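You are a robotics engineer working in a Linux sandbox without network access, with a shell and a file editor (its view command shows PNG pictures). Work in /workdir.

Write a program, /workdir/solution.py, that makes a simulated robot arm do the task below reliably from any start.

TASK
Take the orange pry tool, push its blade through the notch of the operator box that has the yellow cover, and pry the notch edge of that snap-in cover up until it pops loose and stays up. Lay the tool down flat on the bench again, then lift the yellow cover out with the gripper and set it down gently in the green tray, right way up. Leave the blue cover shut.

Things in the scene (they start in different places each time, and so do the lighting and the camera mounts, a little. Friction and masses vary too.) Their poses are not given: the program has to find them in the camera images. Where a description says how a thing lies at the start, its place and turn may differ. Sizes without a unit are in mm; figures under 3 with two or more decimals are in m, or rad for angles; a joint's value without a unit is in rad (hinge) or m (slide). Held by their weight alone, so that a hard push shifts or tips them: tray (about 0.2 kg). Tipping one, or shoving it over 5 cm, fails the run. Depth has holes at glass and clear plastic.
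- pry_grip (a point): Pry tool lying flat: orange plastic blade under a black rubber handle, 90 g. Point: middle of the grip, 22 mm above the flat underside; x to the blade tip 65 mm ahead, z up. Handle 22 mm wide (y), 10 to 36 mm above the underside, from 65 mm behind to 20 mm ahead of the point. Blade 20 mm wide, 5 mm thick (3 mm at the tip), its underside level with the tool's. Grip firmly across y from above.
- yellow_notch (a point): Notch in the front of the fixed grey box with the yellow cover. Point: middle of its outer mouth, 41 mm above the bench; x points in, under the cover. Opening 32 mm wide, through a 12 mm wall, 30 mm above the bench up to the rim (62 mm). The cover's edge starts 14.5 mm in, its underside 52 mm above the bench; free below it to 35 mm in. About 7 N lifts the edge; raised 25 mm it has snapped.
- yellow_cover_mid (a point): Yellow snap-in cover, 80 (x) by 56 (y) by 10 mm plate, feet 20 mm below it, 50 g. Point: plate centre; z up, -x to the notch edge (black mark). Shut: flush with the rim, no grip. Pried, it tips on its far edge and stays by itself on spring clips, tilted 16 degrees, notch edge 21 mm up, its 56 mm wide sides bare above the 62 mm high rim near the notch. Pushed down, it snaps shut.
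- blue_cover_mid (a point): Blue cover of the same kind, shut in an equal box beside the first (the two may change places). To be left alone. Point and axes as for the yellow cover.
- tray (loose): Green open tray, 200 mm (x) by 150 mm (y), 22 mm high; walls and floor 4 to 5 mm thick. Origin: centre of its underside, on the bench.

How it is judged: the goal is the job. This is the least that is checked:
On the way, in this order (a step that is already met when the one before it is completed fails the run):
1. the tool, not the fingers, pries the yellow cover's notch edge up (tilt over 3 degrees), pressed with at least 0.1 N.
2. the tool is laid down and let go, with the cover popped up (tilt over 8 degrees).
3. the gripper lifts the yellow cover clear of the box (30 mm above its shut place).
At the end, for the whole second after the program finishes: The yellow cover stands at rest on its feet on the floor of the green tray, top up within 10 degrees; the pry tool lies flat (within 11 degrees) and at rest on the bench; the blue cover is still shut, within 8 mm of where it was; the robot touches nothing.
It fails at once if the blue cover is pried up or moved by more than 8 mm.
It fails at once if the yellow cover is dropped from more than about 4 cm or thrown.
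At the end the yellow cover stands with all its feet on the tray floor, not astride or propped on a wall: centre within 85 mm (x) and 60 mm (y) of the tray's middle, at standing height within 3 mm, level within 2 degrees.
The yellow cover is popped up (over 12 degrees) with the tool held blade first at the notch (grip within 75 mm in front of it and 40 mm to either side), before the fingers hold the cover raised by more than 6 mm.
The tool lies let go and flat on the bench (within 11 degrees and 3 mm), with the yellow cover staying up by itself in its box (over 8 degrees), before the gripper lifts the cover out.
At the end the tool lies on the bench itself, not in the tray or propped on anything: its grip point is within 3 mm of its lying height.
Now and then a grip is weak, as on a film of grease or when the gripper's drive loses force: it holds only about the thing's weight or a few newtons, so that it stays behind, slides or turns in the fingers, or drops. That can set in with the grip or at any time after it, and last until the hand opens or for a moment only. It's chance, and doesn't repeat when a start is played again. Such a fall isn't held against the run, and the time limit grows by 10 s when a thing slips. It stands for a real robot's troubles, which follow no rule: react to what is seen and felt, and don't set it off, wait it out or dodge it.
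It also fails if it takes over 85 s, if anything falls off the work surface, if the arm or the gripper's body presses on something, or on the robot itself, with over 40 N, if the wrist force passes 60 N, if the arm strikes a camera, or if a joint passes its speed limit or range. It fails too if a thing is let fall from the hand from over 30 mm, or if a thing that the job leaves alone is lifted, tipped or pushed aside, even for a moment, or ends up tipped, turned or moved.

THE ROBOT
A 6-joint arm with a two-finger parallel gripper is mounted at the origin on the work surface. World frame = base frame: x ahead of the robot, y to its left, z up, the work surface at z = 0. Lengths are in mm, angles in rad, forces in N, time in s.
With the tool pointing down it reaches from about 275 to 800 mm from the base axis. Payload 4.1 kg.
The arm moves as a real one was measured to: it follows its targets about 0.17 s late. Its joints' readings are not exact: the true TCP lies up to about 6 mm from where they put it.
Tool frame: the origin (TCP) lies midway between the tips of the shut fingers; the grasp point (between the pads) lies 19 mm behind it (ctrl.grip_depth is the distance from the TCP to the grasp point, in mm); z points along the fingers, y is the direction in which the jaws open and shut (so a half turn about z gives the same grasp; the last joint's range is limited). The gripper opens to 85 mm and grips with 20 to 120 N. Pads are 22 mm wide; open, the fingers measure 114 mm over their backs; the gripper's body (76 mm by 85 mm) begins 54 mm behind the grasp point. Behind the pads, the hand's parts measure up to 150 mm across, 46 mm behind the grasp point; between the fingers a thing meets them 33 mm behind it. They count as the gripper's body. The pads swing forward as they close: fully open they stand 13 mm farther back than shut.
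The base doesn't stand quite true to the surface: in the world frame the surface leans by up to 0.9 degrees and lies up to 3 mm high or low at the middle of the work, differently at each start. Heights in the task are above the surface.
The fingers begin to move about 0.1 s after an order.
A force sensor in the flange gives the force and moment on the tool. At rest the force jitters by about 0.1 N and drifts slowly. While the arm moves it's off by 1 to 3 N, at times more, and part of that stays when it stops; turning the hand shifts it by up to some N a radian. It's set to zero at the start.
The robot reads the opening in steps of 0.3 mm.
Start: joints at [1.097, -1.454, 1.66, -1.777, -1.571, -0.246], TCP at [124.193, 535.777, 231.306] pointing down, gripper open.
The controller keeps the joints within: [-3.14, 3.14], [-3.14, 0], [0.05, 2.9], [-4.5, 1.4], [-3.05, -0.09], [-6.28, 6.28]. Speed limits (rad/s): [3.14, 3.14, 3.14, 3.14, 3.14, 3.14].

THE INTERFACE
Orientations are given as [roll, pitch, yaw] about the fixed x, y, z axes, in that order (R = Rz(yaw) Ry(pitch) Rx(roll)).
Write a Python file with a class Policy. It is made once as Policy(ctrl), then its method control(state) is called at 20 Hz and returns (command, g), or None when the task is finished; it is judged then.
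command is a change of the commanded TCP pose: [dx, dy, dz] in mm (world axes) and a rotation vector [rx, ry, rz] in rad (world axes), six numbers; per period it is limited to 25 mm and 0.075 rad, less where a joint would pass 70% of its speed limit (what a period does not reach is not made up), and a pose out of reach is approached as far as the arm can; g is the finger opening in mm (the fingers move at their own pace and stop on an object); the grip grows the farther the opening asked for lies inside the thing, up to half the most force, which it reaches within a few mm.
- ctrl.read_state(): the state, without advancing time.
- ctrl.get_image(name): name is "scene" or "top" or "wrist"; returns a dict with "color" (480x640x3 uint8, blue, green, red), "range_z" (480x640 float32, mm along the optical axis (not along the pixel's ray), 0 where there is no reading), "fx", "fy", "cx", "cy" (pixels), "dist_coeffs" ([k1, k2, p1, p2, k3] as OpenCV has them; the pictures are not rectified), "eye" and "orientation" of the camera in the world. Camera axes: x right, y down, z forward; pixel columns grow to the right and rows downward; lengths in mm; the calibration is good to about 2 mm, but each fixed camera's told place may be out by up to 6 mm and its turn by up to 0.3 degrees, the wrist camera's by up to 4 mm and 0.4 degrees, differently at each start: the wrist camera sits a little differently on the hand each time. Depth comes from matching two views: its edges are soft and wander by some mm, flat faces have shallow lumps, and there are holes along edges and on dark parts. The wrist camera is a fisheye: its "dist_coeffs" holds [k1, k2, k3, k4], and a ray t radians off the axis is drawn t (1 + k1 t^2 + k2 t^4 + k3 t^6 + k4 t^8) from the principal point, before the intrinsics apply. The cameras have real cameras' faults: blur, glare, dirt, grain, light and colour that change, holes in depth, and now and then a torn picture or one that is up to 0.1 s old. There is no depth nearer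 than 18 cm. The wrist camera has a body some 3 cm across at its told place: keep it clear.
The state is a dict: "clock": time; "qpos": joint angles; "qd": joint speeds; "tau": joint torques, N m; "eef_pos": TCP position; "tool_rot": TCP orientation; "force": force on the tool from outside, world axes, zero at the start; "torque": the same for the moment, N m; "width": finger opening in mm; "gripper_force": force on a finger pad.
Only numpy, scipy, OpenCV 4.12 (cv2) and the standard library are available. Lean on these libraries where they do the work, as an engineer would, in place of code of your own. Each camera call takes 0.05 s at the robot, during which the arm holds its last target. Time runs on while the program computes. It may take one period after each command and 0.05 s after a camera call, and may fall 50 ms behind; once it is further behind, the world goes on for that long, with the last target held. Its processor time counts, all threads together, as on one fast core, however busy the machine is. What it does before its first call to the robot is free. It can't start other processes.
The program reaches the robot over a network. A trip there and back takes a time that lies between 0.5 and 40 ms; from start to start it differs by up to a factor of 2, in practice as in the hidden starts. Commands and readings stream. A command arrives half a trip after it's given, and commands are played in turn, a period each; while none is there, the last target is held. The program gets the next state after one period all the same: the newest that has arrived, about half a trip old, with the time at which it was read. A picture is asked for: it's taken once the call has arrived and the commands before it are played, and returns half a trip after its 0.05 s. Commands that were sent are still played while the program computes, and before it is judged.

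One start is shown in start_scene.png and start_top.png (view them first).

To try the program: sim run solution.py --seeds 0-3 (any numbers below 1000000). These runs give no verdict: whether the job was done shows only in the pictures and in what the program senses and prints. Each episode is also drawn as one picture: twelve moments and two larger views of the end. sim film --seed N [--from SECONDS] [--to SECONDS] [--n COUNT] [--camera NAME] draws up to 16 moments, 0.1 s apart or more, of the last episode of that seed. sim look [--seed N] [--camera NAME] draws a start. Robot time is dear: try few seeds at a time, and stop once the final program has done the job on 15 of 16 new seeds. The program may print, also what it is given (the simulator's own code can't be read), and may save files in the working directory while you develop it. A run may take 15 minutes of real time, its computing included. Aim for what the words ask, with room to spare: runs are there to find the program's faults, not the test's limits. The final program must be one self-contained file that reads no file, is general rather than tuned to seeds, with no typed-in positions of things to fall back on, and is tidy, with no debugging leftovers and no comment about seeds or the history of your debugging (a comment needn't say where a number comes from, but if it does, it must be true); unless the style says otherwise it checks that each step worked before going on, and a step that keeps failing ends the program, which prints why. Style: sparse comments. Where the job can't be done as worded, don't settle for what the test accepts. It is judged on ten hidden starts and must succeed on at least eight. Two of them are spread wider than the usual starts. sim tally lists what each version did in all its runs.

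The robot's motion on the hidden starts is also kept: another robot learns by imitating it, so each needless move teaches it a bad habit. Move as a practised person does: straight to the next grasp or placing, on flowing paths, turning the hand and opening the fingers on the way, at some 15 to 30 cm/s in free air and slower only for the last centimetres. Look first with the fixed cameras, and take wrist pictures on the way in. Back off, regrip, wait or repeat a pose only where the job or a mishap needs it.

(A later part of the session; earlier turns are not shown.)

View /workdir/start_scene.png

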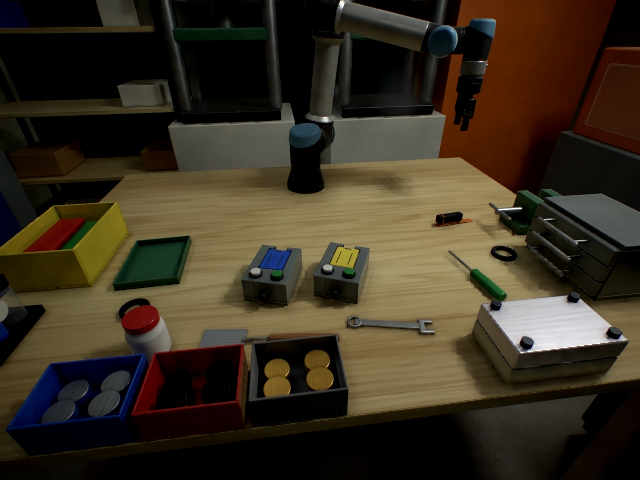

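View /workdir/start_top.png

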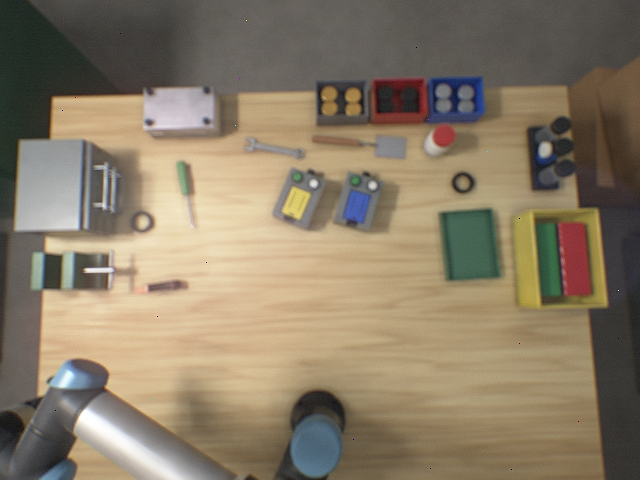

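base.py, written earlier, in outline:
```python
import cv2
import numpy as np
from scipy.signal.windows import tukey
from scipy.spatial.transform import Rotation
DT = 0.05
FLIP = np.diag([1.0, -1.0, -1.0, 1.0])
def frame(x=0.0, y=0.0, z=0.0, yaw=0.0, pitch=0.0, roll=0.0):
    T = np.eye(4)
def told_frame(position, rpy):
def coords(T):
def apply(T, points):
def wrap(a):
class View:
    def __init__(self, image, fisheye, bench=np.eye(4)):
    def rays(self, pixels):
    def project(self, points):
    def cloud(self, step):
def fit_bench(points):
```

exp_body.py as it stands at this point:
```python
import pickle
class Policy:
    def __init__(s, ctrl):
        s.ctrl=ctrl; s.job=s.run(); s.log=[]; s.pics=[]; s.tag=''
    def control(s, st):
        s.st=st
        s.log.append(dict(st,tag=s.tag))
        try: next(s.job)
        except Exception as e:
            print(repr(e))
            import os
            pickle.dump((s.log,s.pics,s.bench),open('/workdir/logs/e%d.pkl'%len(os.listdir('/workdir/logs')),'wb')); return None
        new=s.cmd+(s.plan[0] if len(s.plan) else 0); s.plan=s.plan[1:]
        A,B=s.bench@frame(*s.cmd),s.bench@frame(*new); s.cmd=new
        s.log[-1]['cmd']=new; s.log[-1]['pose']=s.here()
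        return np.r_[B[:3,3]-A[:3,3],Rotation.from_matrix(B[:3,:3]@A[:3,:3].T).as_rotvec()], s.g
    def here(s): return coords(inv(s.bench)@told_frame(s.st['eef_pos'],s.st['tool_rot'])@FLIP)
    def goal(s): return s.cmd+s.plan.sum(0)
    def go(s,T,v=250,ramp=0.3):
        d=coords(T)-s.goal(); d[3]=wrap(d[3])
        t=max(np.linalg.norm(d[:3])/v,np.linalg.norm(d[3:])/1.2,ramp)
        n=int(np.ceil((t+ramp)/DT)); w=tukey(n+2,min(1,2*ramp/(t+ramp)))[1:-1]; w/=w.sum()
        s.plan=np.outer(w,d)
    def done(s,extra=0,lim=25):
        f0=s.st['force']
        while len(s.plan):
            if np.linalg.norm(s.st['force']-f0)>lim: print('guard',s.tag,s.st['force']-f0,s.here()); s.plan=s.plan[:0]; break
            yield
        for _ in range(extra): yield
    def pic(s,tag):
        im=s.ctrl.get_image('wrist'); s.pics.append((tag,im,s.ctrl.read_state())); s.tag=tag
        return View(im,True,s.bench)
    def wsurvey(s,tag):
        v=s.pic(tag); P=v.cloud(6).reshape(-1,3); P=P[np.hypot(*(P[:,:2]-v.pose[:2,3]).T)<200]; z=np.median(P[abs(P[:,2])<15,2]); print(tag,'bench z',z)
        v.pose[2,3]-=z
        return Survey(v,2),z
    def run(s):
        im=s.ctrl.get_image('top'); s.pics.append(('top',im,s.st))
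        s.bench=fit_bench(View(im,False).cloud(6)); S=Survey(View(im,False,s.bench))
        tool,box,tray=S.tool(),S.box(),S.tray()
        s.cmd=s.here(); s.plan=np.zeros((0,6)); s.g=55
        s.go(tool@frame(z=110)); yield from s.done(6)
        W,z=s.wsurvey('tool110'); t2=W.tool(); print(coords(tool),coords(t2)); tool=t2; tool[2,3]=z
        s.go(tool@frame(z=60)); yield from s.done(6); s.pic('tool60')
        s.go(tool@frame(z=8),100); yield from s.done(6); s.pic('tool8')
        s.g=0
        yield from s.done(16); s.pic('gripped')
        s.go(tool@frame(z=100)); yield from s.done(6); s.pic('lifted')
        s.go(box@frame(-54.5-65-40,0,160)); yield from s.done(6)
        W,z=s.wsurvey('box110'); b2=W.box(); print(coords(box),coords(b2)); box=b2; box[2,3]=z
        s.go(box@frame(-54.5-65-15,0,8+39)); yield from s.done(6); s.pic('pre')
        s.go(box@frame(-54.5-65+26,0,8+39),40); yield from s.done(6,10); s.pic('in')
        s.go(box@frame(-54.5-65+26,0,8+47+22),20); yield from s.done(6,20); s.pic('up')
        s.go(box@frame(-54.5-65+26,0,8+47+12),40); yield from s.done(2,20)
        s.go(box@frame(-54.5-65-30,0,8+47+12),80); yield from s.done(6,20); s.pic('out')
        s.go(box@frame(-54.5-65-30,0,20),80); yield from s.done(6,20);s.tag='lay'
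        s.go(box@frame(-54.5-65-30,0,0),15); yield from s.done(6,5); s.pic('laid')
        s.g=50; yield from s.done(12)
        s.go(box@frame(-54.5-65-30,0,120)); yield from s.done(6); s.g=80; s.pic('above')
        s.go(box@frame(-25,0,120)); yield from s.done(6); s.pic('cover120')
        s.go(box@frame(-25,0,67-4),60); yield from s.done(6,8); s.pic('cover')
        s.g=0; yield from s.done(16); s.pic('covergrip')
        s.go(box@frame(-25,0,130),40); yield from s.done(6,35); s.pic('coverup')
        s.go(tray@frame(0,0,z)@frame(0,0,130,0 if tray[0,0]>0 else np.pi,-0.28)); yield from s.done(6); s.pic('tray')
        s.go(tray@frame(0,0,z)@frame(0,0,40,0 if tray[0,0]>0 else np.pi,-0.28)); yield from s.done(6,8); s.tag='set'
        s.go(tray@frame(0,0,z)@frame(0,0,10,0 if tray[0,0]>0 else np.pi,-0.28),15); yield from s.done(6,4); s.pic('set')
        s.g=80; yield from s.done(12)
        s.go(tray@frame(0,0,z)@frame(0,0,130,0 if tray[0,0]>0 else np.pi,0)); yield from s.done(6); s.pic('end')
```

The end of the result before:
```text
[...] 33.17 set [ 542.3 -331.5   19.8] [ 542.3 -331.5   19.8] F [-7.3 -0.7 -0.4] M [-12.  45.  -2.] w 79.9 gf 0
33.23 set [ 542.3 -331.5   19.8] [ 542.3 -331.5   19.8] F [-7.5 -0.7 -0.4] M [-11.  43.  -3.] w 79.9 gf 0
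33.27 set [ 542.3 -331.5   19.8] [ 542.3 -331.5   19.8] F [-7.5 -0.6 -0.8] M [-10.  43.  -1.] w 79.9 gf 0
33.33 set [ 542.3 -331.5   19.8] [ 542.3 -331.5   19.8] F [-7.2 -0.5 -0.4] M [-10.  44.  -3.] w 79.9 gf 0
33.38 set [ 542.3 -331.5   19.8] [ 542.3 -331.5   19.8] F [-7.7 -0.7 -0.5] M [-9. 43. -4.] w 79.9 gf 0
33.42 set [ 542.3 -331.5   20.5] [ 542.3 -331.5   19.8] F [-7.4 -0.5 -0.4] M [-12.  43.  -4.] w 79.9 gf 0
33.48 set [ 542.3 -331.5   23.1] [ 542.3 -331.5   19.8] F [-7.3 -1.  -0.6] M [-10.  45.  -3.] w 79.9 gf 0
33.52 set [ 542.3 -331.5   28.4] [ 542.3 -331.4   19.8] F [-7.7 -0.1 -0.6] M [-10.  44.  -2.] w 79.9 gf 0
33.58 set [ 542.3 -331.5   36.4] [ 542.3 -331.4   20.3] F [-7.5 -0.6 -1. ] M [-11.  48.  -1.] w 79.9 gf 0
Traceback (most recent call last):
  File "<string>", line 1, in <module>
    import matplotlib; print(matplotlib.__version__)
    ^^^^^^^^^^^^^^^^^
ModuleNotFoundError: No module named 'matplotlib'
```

```bash
cd /workdir; cat > p1.py <<'E'
"""Pry the yellow cover loose with the pry tool, lay the tool down, and put the cover in the tray.

Poses are 4x4 matrices in a frame that lies on the bench (mm, rad). The hand's frame has its origin at
the TCP, x towards the wrist camera and z up the fingers, so it is parallel to a thing held squarely.
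"""
from collections import Counter, deque
from itertools import product

import cv2
import numpy as np
from numpy.linalg import inv, norm
from scipy.signal.windows import tukey
from scipy.spatial.transform import Rotation

cv2.setNumThreads(1)


def frame(x=0.0, y=0.0, z=0.0, yaw=0.0, pitch=0.0, roll=0.0):
    pose = np.eye(4)
    pose[:3, :3] = Rotation.from_euler("ZYX", [yaw, pitch, roll]).as_matrix()
    pose[:3, 3] = x, y, z
    return pose


def coords(pose):
    return np.r_[pose[:3, 3], Rotation.from_matrix(pose[:3, :3]).as_euler("ZYX")]


def told_frame(position, rpy):
    return frame(*position, *rpy[::-1])


def apply(pose, points):
    return np.asarray(points, float) @ pose[:3, :3].T + pose[:3, 3]


def tilt(pose):
    return np.arccos(np.clip(pose[2, 2], -1, 1))


def wrap(angle, turn=2 * np.pi):
    return (angle + turn / 2) % turn - turn / 2


def ramp(value, zero, one):
    return np.clip((value - zero) / (one - zero), 0, 1)


def patch(x0, x1, y0, y1, nx, ny):
    return np.array(list(product(np.linspace(x0, x1, nx), np.linspace(y0, y1, ny))))


def offsets(x=(0,), y=(0,), z=(0,), yaw=(0,), pitch=(0,)):
    return np.array(list(product(x, y, z, yaw, pitch, (0,))), float)


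def span(limit, step):
    return np.arange(-limit, limit + step / 2, step)


class View:
    """One picture with its camera model."""

    def __init__(self, image, fisheye, to_bench):
        self.color, self.depth = image["color"], image["range_z"]
        self.K = np.array([[image["fx"], 0, image["cx"]], [0, image["fy"], image["cy"]], [0, 0, 1.0]])
        self.dist = np.asarray(image["dist_coeffs"], float)
        self.lens = cv2.fisheye if fisheye else cv2
        self.pose = to_bench @ told_frame(image["eye"], image["orientation"])
        b, g, r = self.color[::8, ::8].reshape(-1, 3).T + 1.0
        wood = (r > g) & (g > b) & (r > 25)
        self.wood = np.median(np.c_[b, g, r][wood], axis=0) if wood.any() else np.full(3, 128.0)

    def cloud(self, step):
        v, u = np.mgrid[0:480:step, 0:640:step]
        flat = self.lens.undistortPoints(np.dstack([u, v]).astype(float), self.K, self.dist) \
            if self.lens is cv2.fisheye else \
            cv2.undistortPoints(np.dstack([u, v]).astype(float).reshape(-1, 1, 2), self.K, self.dist)
        depth = self.depth[::step, ::step].reshape(-1, 1)
        points = apply(self.pose, np.c_[flat.reshape(-1, 2) * depth, depth])
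        points[depth[:, 0] <= 0] = np.nan
        return points

    def project(self, points):
        p = apply(inv(self.pose), points)
        flat = p[..., :2] / np.maximum(p[..., 2:], 1.0)
        return cv2.fisheye.distortPoints(flat.reshape(-1, 1, 2), self.K, self.dist).reshape(flat.shape)

    def tint(self, name, pixels):
        """How much more orange or yellow than the bench a 2-D array of pixel positions is."""
        color = cv2.remap(self.color, pixels.astype(np.float32), None, cv2.INTER_LINEAR,
                          borderMode=cv2.BORDER_REPLICATE)
        b, g, r = np.moveaxis(color / self.wood, -1, 0)
        return r - g if name == "orange" else np.minimum(g, 1.4 * r) - b

    def bench_height(self, xy):
        points = self.cloud(8)
        z = points[(norm(points[:, :2] - xy, axis=1) < 170) & (np.abs(points[:, 2]) < 20), 2]
        if len(z) < 60:
            return None
        return np.median(z[z < np.percentile(z, 25) + 3])


class Outline:
    """A coloured rectangular plate, located by fitting its outline to the edges in a wrist picture."""

    def __init__(self, tint, x0, x1, half_width, top, bottom, root=None):
        self.tint = tint
        along = np.linspace(x0 + 3, x1 - 3, 16)
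        across = np.linspace(-half_width + 3, half_width - 3, 8)
        self.xy = np.r_[patch(x0, x0, across[0], across[-1], 1, 8), patch(x1, x1, across[0], across[-1], 1, 8),
                        patch(along[0], along[-1], -half_width, -half_width, 16, 1),
                        patch(along[0], along[-1], half_width, half_width, 16, 1)]
        self.outward = np.repeat([[-1.0, 0, 0], [1, 0, 0], [0, -1, 0], [0, 1, 0]], [8, 8, 16, 16], axis=0)
        self.heights = np.tile([float(top), bottom], (len(self.xy), 1))
        if root:
            self.heights[:8] = root

    def points(self, view, pose):
        # Where the camera sees a side face, the outline is that face's lower edge.
        eye = apply(inv(pose), view.pose[:3, 3])
        sees_side = ((eye[:2] - self.xy) * self.outward[:, :2]).sum(1) > 0
        return np.c_[self.xy, np.where(sees_side, self.heights[:, 1], self.heights[:, 0])]

    def best_offset(self, view, guess, trials):
        points, outward = self.points(view, guess)[::2], self.outward[::2]
        probes = np.r_[points - 2.5 * outward, points + 2.5 * outward]
        turned = probes @ Rotation.from_euler("ZYX", trials[:, 3:]).as_matrix().transpose(0, 2, 1)
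        tint = np.clip(view.tint(self.tint, view.project(apply(guess, turned + trials[:, None, :3]))), 0, 0.5)
        return trials[np.argmax(tint[:, :len(points)].sum(1) - tint[:, len(points):].sum(1))]

    def fit(self, view, guess, sigma, trials):
        """The pose near `guess` (spread `sigma`; search starts from `trials`) and the share of edge found."""
        state, sigma = self.best_offset(view, guess, trials).copy(), np.asarray(sigma, float)
        steps = np.array([0.1, 0.1, 0.1, 0.002, 0.002, 0.002])
        for reach in (9, 5, 3):
            pose = guess @ frame(*state)
            points = self.points(view, pose)
            pixels = view.project(apply(pose, points))
            along = view.project(apply(pose, points + np.cross([0, 0, 1], self.outward))) - pixels
            normal = along[:, ::-1] * [-1, 1] / norm(along, axis=1, keepdims=True)
            shifts = span(reach + 1, 0.25)
            lines = pixels[:, None] + shifts[:, None] * normal[:, None]
            profile = sum(view.tint(self.tint, lines + k * along[:, None]) for k in (-0.8, 0, 0.8)) / 3
            profile = cv2.GaussianBlur(profile, (0, 1), 3)
            fall = profile[:, :-8] - profile[:, 8:]
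            error = shifts[4:-4][fall.argmax(1)]
            seen = ((pixels > 3) & (pixels < (636, 476))).all(1)
            found = seen & (fall.max(1) > 0.04) & (np.abs(error) < reach)
            jacobian = np.stack([((view.project(apply(guess @ frame(*state + d), points)) - pixels) * normal).sum(1)
                                 for d in np.diag(steps)], 1) / steps
            weight = found / 1.0
            for _ in range(5):
                change = np.linalg.lstsq(np.r_[jacobian * weight[:, None], np.diag(1 / sigma)],
                                         np.r_[error * weight, -state / sigma], rcond=None)[0]
                residual = error - jacobian @ change
                weight = found / np.hypot(1, residual / 0.7)
            state += change
        self.dbg = pixels, normal, error, found, residual, fall.max(1)
        return guess @ frame(*state), np.sum(found & (np.abs(residual) < 1.2)) / max(seen.sum(), 30)


BLADE = Outline("orange", 20, 65, 10, -18.5, -22, root=(-12, -12))
SHUT_COVER = Outline("yellow", -40, 40, 28, 5, 5)
LOOSE_COVER = Outline("yellow", -40, 40, 28, 5, -5)
E
cat > t1.py <<'E'
from p1 import *
import pickle,time
np.set_printoptions(precision=2,suppress=True,linewidth=200)
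log,pics,bench=pickle.load(open('logs/e0.pkl','rb'))
P={p[0]:p for p in pics}
FLIP=np.diag([1.,-1,-1,1])
tiles=[]
def run(tag,O,guess,sigma,trials,hand=False):
    v=View(P[tag][1],True,inv(bench)); st=P[tag][2]; H=inv(bench)@told_frame(st['eef_pos'],st['tool_rot'])@FLIP
    if hand: guess=H@guess
    t=time.time(); z=v.bench_height(guess[:2,3]); t1=time.time(); T,q=O.fit(v,guess,sigma,trials)
    c=coords(inv(H)@T if hand else T); c[3:]*=57.3
    print(tag,c,'q %.2f'%q,'z',z,'%.3f %.3f'%(t1-t,time.time()-t1),'fall %.2f'%np.median(O.dbg[5]))
    px,n,e,f,r,_=O.dbg
    ctr=px.mean(0).astype(int); S=3; x0,y0=max(ctr[0]-65,0),max(ctr[1]-80,0)
    im=cv2.resize(cv2.convertScaleAbs(v.color[y0:y0+160,x0:x0+130],alpha=1.7),None,fx=S,fy=S,interpolation=cv2.INTER_CUBIC)
    for p,a,ok in zip(v.project(apply(T,O.points(v,T))),px+n*e[:,None],f):
        cv2.circle(im,tuple(((p-[x0,y0]+.5)*S).astype(int)),1,(255,255,0),-1); cv2.circle(im,tuple(((a-[x0,y0]+.5)*S).astype(int)),3,(0,255,0) if ok else (0,0,255),1)
    cv2.putText(im,tag,(5,20),0,.6,(255,255,255),2); tiles.append(im)
tool=frame(483,209.7,22.4,2.0)
for t in ('tool110','tool60','tool8'): run(t,BLADE,tool,[15,15,1,.2,.01,.01],offsets(span(24,4),span(24,3),yaw=span(.12,.12)))
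for t in ('gripped','lifted','box110','pre','out'): run(t,BLADE,frame(z=13.7),[5,5,5,.03,.2,.01],offsets(span(6,3),span(6,3),pitch=span(.6,.1)),True)
seat=frame(668,137,59,0.049)
for t in ('box110','pre','in'): run(t,SHUT_COVER,seat,[15,15,5,.2,.01,.01],offsets(span(20,4),span(20,4),yaw=span(.1,.1)))
seat=frame(672.5,130.4,59,0.033)
for t in ('up','out','laid','above','cover120','cover'): run(t,LOOSE_COVER,seat@frame(0,0,10,0,.28),[5,5,5,.05,.2,.02],offsets(span(4,4),span(4,4)))
for t in ('covergrip','coverup','tray'): run(t,LOOSE_COVER,frame(25,0,5,0,.28),[5,5,5,.05,.2,.02],offsets(span(4,4),span(4,4)),True)
cv2.imwrite('v/a.png',np.vstack([np.hstack(tiles[i:i+5]) for i in range(0,20,5)]))
E
python3 t1.py
```

View /workdir/v/a.png

```text
tool110 [488.83 197.26  22.9  115.72  -0.13   0.  ] q 1.00 z 0.858504869502525 0.003 0.016 fall 0.26
tool60 [488.59 197.3   22.98 115.41  -0.17  -0.02] q 1.00 z 0.605464037566037 0.001 0.027 fall 0.25
tool8 [488.72 197.56  23.2  115.59  -0.17  -0.04] q 1.00 z None 0.001 0.016 fall 0.23
gripped [ 0.02  3.37 14.21  0.51 -3.12 -0.07] q 0.96 z None 0.001 0.008 fall 0.23
lifted [-0.24  3.42 13.9   0.48 -4.02 -0.07] q 1.00 z 0.7983819523771274 0.001 0.008 fall 0.26
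box110 [ 0.46  3.36 14.6   0.66 -2.12 -0.06] q 1.00 z 1.978971736294966 0.001 0.008 fall 0.20
pre [ 0.5   3.35 14.65  0.47 -1.51 -0.06] q 1.00 z 1.4622342045669114 0.001 0.010 fall 0.17
out [ 0.12  3.21 13.38  0.64 -2.76 -0.06] q 1.00 z 1.6146788416930349 0.001 0.010 fall 0.18
box110 [669.36 131.29  65.78   1.28  -0.21   0.03] q 0.90 z 2.5566861350371823 0.001 0.011 fall 0.34
pre [670.96 130.1   62.55   1.43   0.52  -0.01] q 0.79 z 1.5626446145054445 0.001 0.010 fall 0.23
in [673.15 130.59  59.72   1.46   0.15   0.08] q 0.75 z 1.7774853851737333 0.001 0.010 fall 0.20
up [676.19 130.52  68.54   0.49  16.62  -0.86] q 0.92 z 2.22715835890763 0.001 0.005 fall 0.28
out [675.25 130.8   69.86   0.43  16.45  -0.88] q 0.94 z 1.8393600472800813 0.001 0.006 fall 0.31
laid [676.7  130.94  67.76   1.81  14.8   -0.21] q 0.70 z None 0.001 0.006 fall 0.25
above [674.82 130.93  70.46   0.29  16.52  -0.82] q 0.94 z 2.2104300811238318 0.001 0.005 fall 0.32
cover120 [675.39 130.75  72.39   2.34   3.07  -0.1 ] q 0.90 z 2.7358096970474435 0.001 0.005 fall 0.37
cover [675.28 130.34  69.9    1.1   10.82  -0.53] q 0.94 z 2.4393752324865545 0.001 0.006 fall 0.34
covergrip [28.03  2.79  4.84 -0.75 15.71 -0.38] q 1.00 z 2.4156671464754425 0.001 0.006 fall 0.26
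coverup [27.96  2.83  0.79 -0.9  18.47 -0.02] q 0.94 z 2.8149711411423652 0.001 0.006 fall 0.38
tray [27.88  3.18  2.16 -0.65 14.75 -0.18] q 0.92 z 4.188909036113216 0.001 0.005 fall 0.28
```

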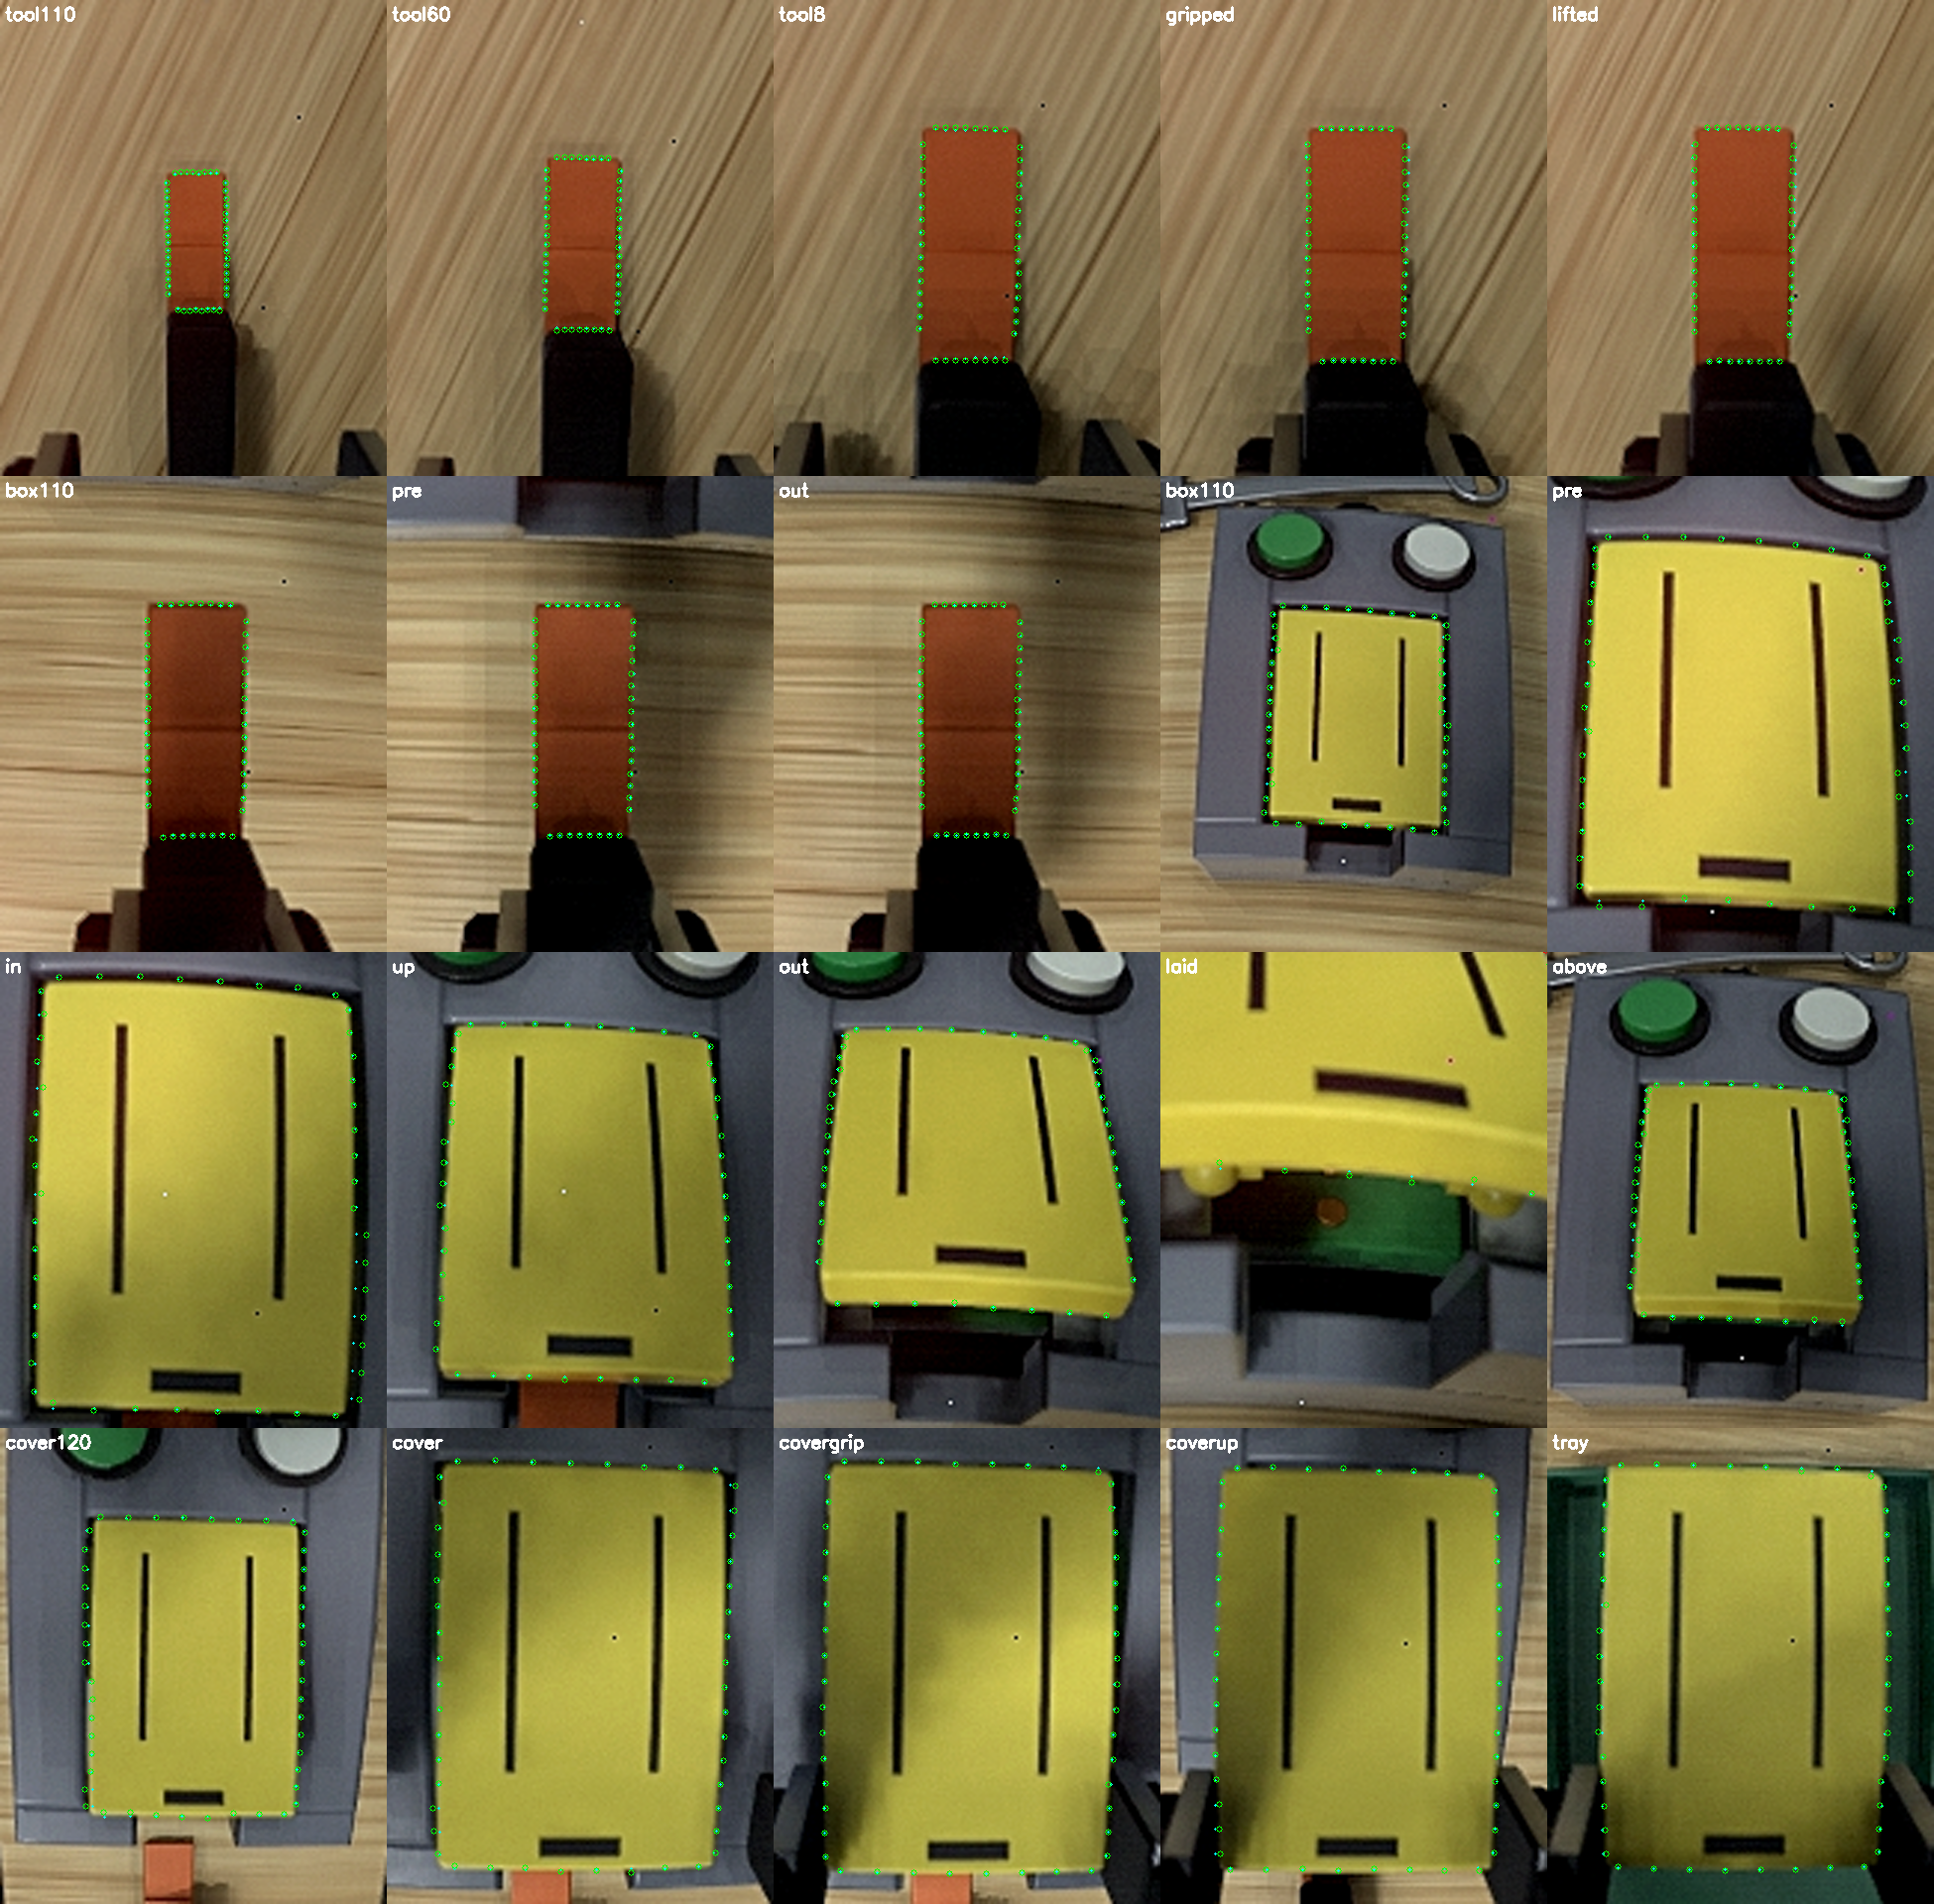

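```bash
cd /workdir; sed -i 's/return r - g if name == "orange" else np.minimum(g, 1.4 \* r) - b/return np.maximum(r - g if name == "orange" else np.minimum(g, 1.4 * r) - b, 0)/' p1.py; python3 t1.py | tail -12; echo; sed -i 's/return np.maximum(r - g if name == "orange" else np.minimum(g, 1.4 \* r) - b, 0)/return np.maximum(r - g, 0) if name == "orange" else np.sqrt(np.maximum(np.minimum(g, 1.4 * r) - b, 0) * g)/' p1.py; python3 t1.py | tail -12
```

```text
box110 [671.69 130.67  57.66   1.06  -0.18   0.01] q 1.00 z 2.5566861350371823 0.001 0.008 fall 0.29
pre [672.05 130.43  58.5    0.97  -0.04  -0.08] q 0.96 z 1.5626446145054445 0.001 0.008 fall 0.22
in [673.08 130.46  58.16   0.99  -0.01   0.07] q 0.92 z 1.7774853851737333 0.001 0.008 fall 0.20
up [676.02 130.25  66.25   0.6   15.98  -0.81] q 0.96 z 2.22715835890763 0.001 0.004 fall 0.24
out [676.47 130.34  66.48   0.81  15.98  -0.53] q 1.00 z 1.8393600472800813 0.001 0.004 fall 0.28
laid [676.4  130.42  66.73   1.08  15.87  -0.06] q 0.70 z None 0.001 0.004 fall 0.22
above [676.32 130.36  65.51   0.75  15.92  -0.49] q 1.00 z 2.2104300811238318 0.001 0.004 fall 0.28
cover120 [673.95 130.28  65.66   1.17   8.53  -0.2 ] q 0.94 z 2.7358096970474435 0.001 0.004 fall 0.25
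cover [674.65 130.29  67.08   0.91  13.07  -0.27] q 0.96 z 2.4393752324865545 0.001 0.004 fall 0.24
covergrip [27.46  2.52  3.42 -1.14 16.51 -0.46] q 1.00 z 2.4156671464754425 0.001 0.004 fall 0.22
coverup [27.17  2.64 -1.19 -0.83 18.7   0.31] q 1.00 z 2.8149711411423652 0.001 0.004 fall 0.26
tray [27.65  2.9   0.15 -1.11 17.78  0.22] q 1.00 z 4.188909036113216 0.001 0.004 fall 0.24

box110 [671.95 130.51  58.11   1.02  -0.17   0.01] q 1.00 z 2.5566861350371823 0.001 0.008 fall 0.50
pre [672.96 130.33  57.6    0.87  -0.24  -0.01] q 0.92 z 1.5626446145054445 0.001 0.007 fall 0.41
in [673.03 130.41  57.59   0.86  -0.16   0.01] q 1.00 z 1.7774853851737333 0.001 0.008 fall 0.37
up [675.72 130.51  67.71   0.84  16.04  -0.68] q 1.00 z 2.22715835890763 0.001 0.004 fall 0.41
out [676.04 130.51  67.65   0.77  15.99  -0.52] q 1.00 z 1.8393600472800813 0.001 0.004 fall 0.46
laid [676.65 130.6   67.21   1.29  15.49  -0.2 ] q 0.77 z None 0.001 0.004 fall 0.34
above [675.59 130.63  67.62   0.79  16.09  -0.49] q 1.00 z 2.2104300811238318 0.001 0.004 fall 0.46
cover120 [674.36 130.6   67.68   1.15  12.39  -0.15] q 0.98 z 2.7358096970474435 0.001 0.004 fall 0.45
cover [674.81 130.52  68.09   1.03  13.86  -0.25] q 1.00 z 2.4393752324865545 0.001 0.004 fall 0.41
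covergrip [27.42  2.73  3.63 -1.03 16.27 -0.26] q 1.00 z 2.4156671464754425 0.001 0.004 fall 0.36
coverup [27.35  2.71 -0.32 -0.83 18.28  0.31] q 0.98 z 2.8149711411423652 0.001 0.004 fall 0.41
tray [27.9   3.17  1.32 -0.9  16.61 -0.19] q 0.96 z 4.188909036113216 0.001 0.004 fall 0.37
```

```bash
cd /workdir; python3 - <<'E'
s=open('exp_body.py').read()
a=s.index("        s.go(tool@frame(z=110))")
s=s[:a]+'''        s.go(tool@frame(z=110)); yield from s.done(6); s.pic('still')
        for k in range(8):
            s.go(tool@frame(0,50*(-1)**k,130+40*(-1)**k),150)
            n=0
            while len(s.plan):
                n+=1
                if n%3==0: s.pic('mv')
                yield
'''
open('exp_body2.py','w').write(s)
E
(cat base.py; sed '/^from base/d; /^if __name__/,$d' coarse.py; cat exp_body2.py) > exp.py; sim run exp.py --seeds 2-2 | tail -5
cat > t2.py <<'E'
from p1 import *
import pickle
np.set_printoptions(precision=1,suppress=True,linewidth=200)
log,pics,bench=pickle.load(open('logs/e1.pkl','rb'))
FLIP=np.diag([1.,-1,-1,1])
st=pics[1][2]; c=coords(inv(bench)@told_frame(st['eef_pos'],st['tool_rot'])@FLIP); tool=frame(c[0],c[1],22,c[3])
ts=np.array([l['clock'] for l in log]); ps=np.array([l['eef_pos'] for l in log]); vs=np.gradient(ps,ts,axis=0)
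for tag,im,st in pics[1:]:
    v=View(im,True,inv(bench)); z=v.bench_height(tool[:2,3]); g=tool.copy(); g[2,3]=22+(z or 0)
    T,q=BLADE.fit(v,g,[15,15,1,.2,.01,.01],offsets(span(24,4),span(24,3),yaw=span(.12,.12)))
    i=np.argmin(abs(ts-st['clock']+.03))
    print('%.2f'%st['clock'],coords(inv(tool)@T)[:3],'%.2f z %.1f'%(q,z),vs[i],(inv(told_frame(st['eef_pos'],st['tool_rot']))@told_frame(im['eye'],im['orientation']))[:3,3])
E
python3 t2.py
```

```text
        ~~~~~~~~~~~^^^^^^^^^^^^^^^^^^^^^^^^^^^^^^^^^^^^^^^^^^^^^^^^^^^^^^^^^^^^^^^^^^^^^^^^^^^^^^^^^^^^^^^^^^^^
    OSError: [Errno 27] File too large
       n 402 score 0.74 second 0.07    n 692 score 0.98 second 0.53    n 315 score 1.00 second 0.00 StopIteration()
seed 2 drawn, picture: /workdir/pics/film_11_2.png
1 run
Traceback (most recent call last):
  File "/workdir/t2.py", line 4, in <module>
    log,pics,bench=pickle.load(open('logs/e1.pkl','rb'))
                   ~~~~~~~~~~~^^^^^^^^^^^^^^^^^^^^^^^^^^
_pickle.UnpicklingError: pickle data was truncated
```

```bash
cd /workdir; ls -la logs; python3 - <<'E'
s=open('t2.py').read()
s=s.replace("log,pics,bench=pickle.load(open('logs/e1.pkl','rb'))","""U=pickle._Unpickler(open('logs/e1.pkl','rb'))
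try: U.load()
except Exception as e: pass
log=U.metastack[0][0]; pics=[x for m in U.metastack[1:]+[U.stack] for x in m if isinstance(x,tuple) and len(x)==3 and isinstance(x[1],dict)]
import base; bench=base.fit_bench(base.View(pics[0][1],False).cloud(6))""")
open('t2.py','w').write(s)
E
python3 t2.py
```

```text
total 107992
drwxr-xr-x 2 agent agent     4096 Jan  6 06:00 .
drwxr-xr-x 6 agent agent     4096 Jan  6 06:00 ..
-rw-r--r-- 1 agent agent 43466632 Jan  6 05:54 e0.pkl
-rw-r--r-- 1 agent agent 67108864 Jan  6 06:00 e1.pkl
2.67 [2.3 1.9 6.3] 0.92 z 6.4 [ 4.  -5.  -1.7] [  71.9  -14.8 -142.4]
2.83 [2.4 1.9 6.2] 0.92 z 6.4 [ 0.5 -2.8  2.1] [  71.8  -14.8 -142.1]
3.05 [2.3 1.9 6.3] 0.94 z 6.4 [  0.5 -26.5  30.5] [  71.8  -12.8 -139.6]
3.26 [2.2 1.8 6.5] 1.00 z 6.4 [  1.3 -55.6  64.7] [  71.8  -11.7 -138.4]
3.47 [2.3 1.7 6.3] 1.00 z 6.5 [  1.2 -63.5  73.9] [  71.8  -11.5 -138.1]
3.68 [2.2 1.7 6.4] 0.96 z 6.6 [  1.  -59.6  69.4] [  71.8  -11.4 -137.9]
3.99 [2.4 1.6 6.3] 1.00 z 6.6 [  0.1 -12.2  15.5] [  71.8  -14.8 -142. ]
4.20 [2.4 1.8 6.4] 0.96 z 6.6 [ -0.5  31.7 -24.8] [  71.8  -17.4 -144.2]
4.41 [2.4 1.6 6.3] 0.98 z 6.5 [ -1.2  69.9 -54.4] [  71.8  -19.2 -145.7]
4.62 [2.4 1.7 6.2] 0.98 z 6.5 [ -1.4  77.6 -60.2] [  71.8  -20.2 -146.4]
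4.83 [2.  1.8 6.6] 1.00 z 6.4 [ -1.4  76.7 -59.3] [  71.8  -19.4 -145.8]
5.04 [2.3 1.5 6.3] 1.00 z 6.3 [ -1.6  78.8 -61.1] [  71.8  -19.4 -145.9]
5.26 [2.3 1.8 6.3] 0.98 z 6.3 [ -1.5  77.4 -60. ] [  71.8  -20.  -146.3]
5.47 [2.3 2.  6.4] 1.00 z 6.3 [ -1.6  50.9 -39.6] [  71.8  -17.4 -144.3]
5.67 [2.3 2.1 6.4] 1.00 z 6.3 [-0.4  9.9 -8.3] [  71.8  -15.2 -142.5]
5.89 [2.3 2.  6.5] 1.00 z 6.3 [  0.8 -31.5  24.7] [  71.8  -12.2 -140.1]
6.10 [2.5 1.7 6.2] 1.00 z 6.3 [  2.  -68.6  53.3] [  71.8  -11.  -139.1]
6.31 [2.4 1.9 6.3] 0.96 z 6.4 [  2.  -78.1  60.7] [  71.8  -10.6 -138.8]
6.53 [2.1 1.9 6.6] 1.00 z 6.4 [  1.8 -78.5  60.8] [  71.8   -9.9 -138.2]
6.73 [2.3 1.7 6.4] 0.94 z 6.5 [  1.6 -76.8  59.4] [  71.8  -10.7 -138.9]
6.94 [2.3 4.5 6.4] 0.96 z 6.6 [  1.8 -77.6  60.3] [  71.8  -10.8 -138.9]
7.16 [2.5 3.5 6.3] 1.00 z 6.6 [  0.9 -52.8  41. ] [  71.8  -12.2 -140.1]
7.37 [2.3 1.5 6.5] 1.00 z 6.7 [-0.2 -9.   6.9] [  71.8  -14.9 -142.3]
7.58 [2.4 1.6 6.3] 0.96 z 6.5 [ -0.4  32.1 -25.6] [  71.8  -17.4 -144.2]
7.78 [2.5 1.6 6.3] 1.00 z 6.5 [ -1.2  70.  -54.4] [  71.8  -19.2 -145.7]
8.00 [ 2.6 -1.2  6.1] 0.96 z 6.6 [ -1.5  77.7 -60.2] [  71.8  -20.2 -146.4]
8.21 [2.  1.8 6.6] 1.00 z 6.5 [ -1.4  76.7 -59.3] [  71.8  -19.4 -145.8]
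8.42 [ 2.3 -0.5  6.3] 1.00 z 6.4 [ -1.6  78.8 -61.1] [  71.8  -19.4 -145.9]
8.63 [2.5 1.8 6.2] 0.94 z 6.3 [ -1.5  77.5 -60. ] [  71.8  -20.  -146.3]
8.84 [2.3 2.1 6.4] 1.00 z 6.3 [ -1.5  50.9 -39.6] [  71.8  -17.4 -144.3]
```

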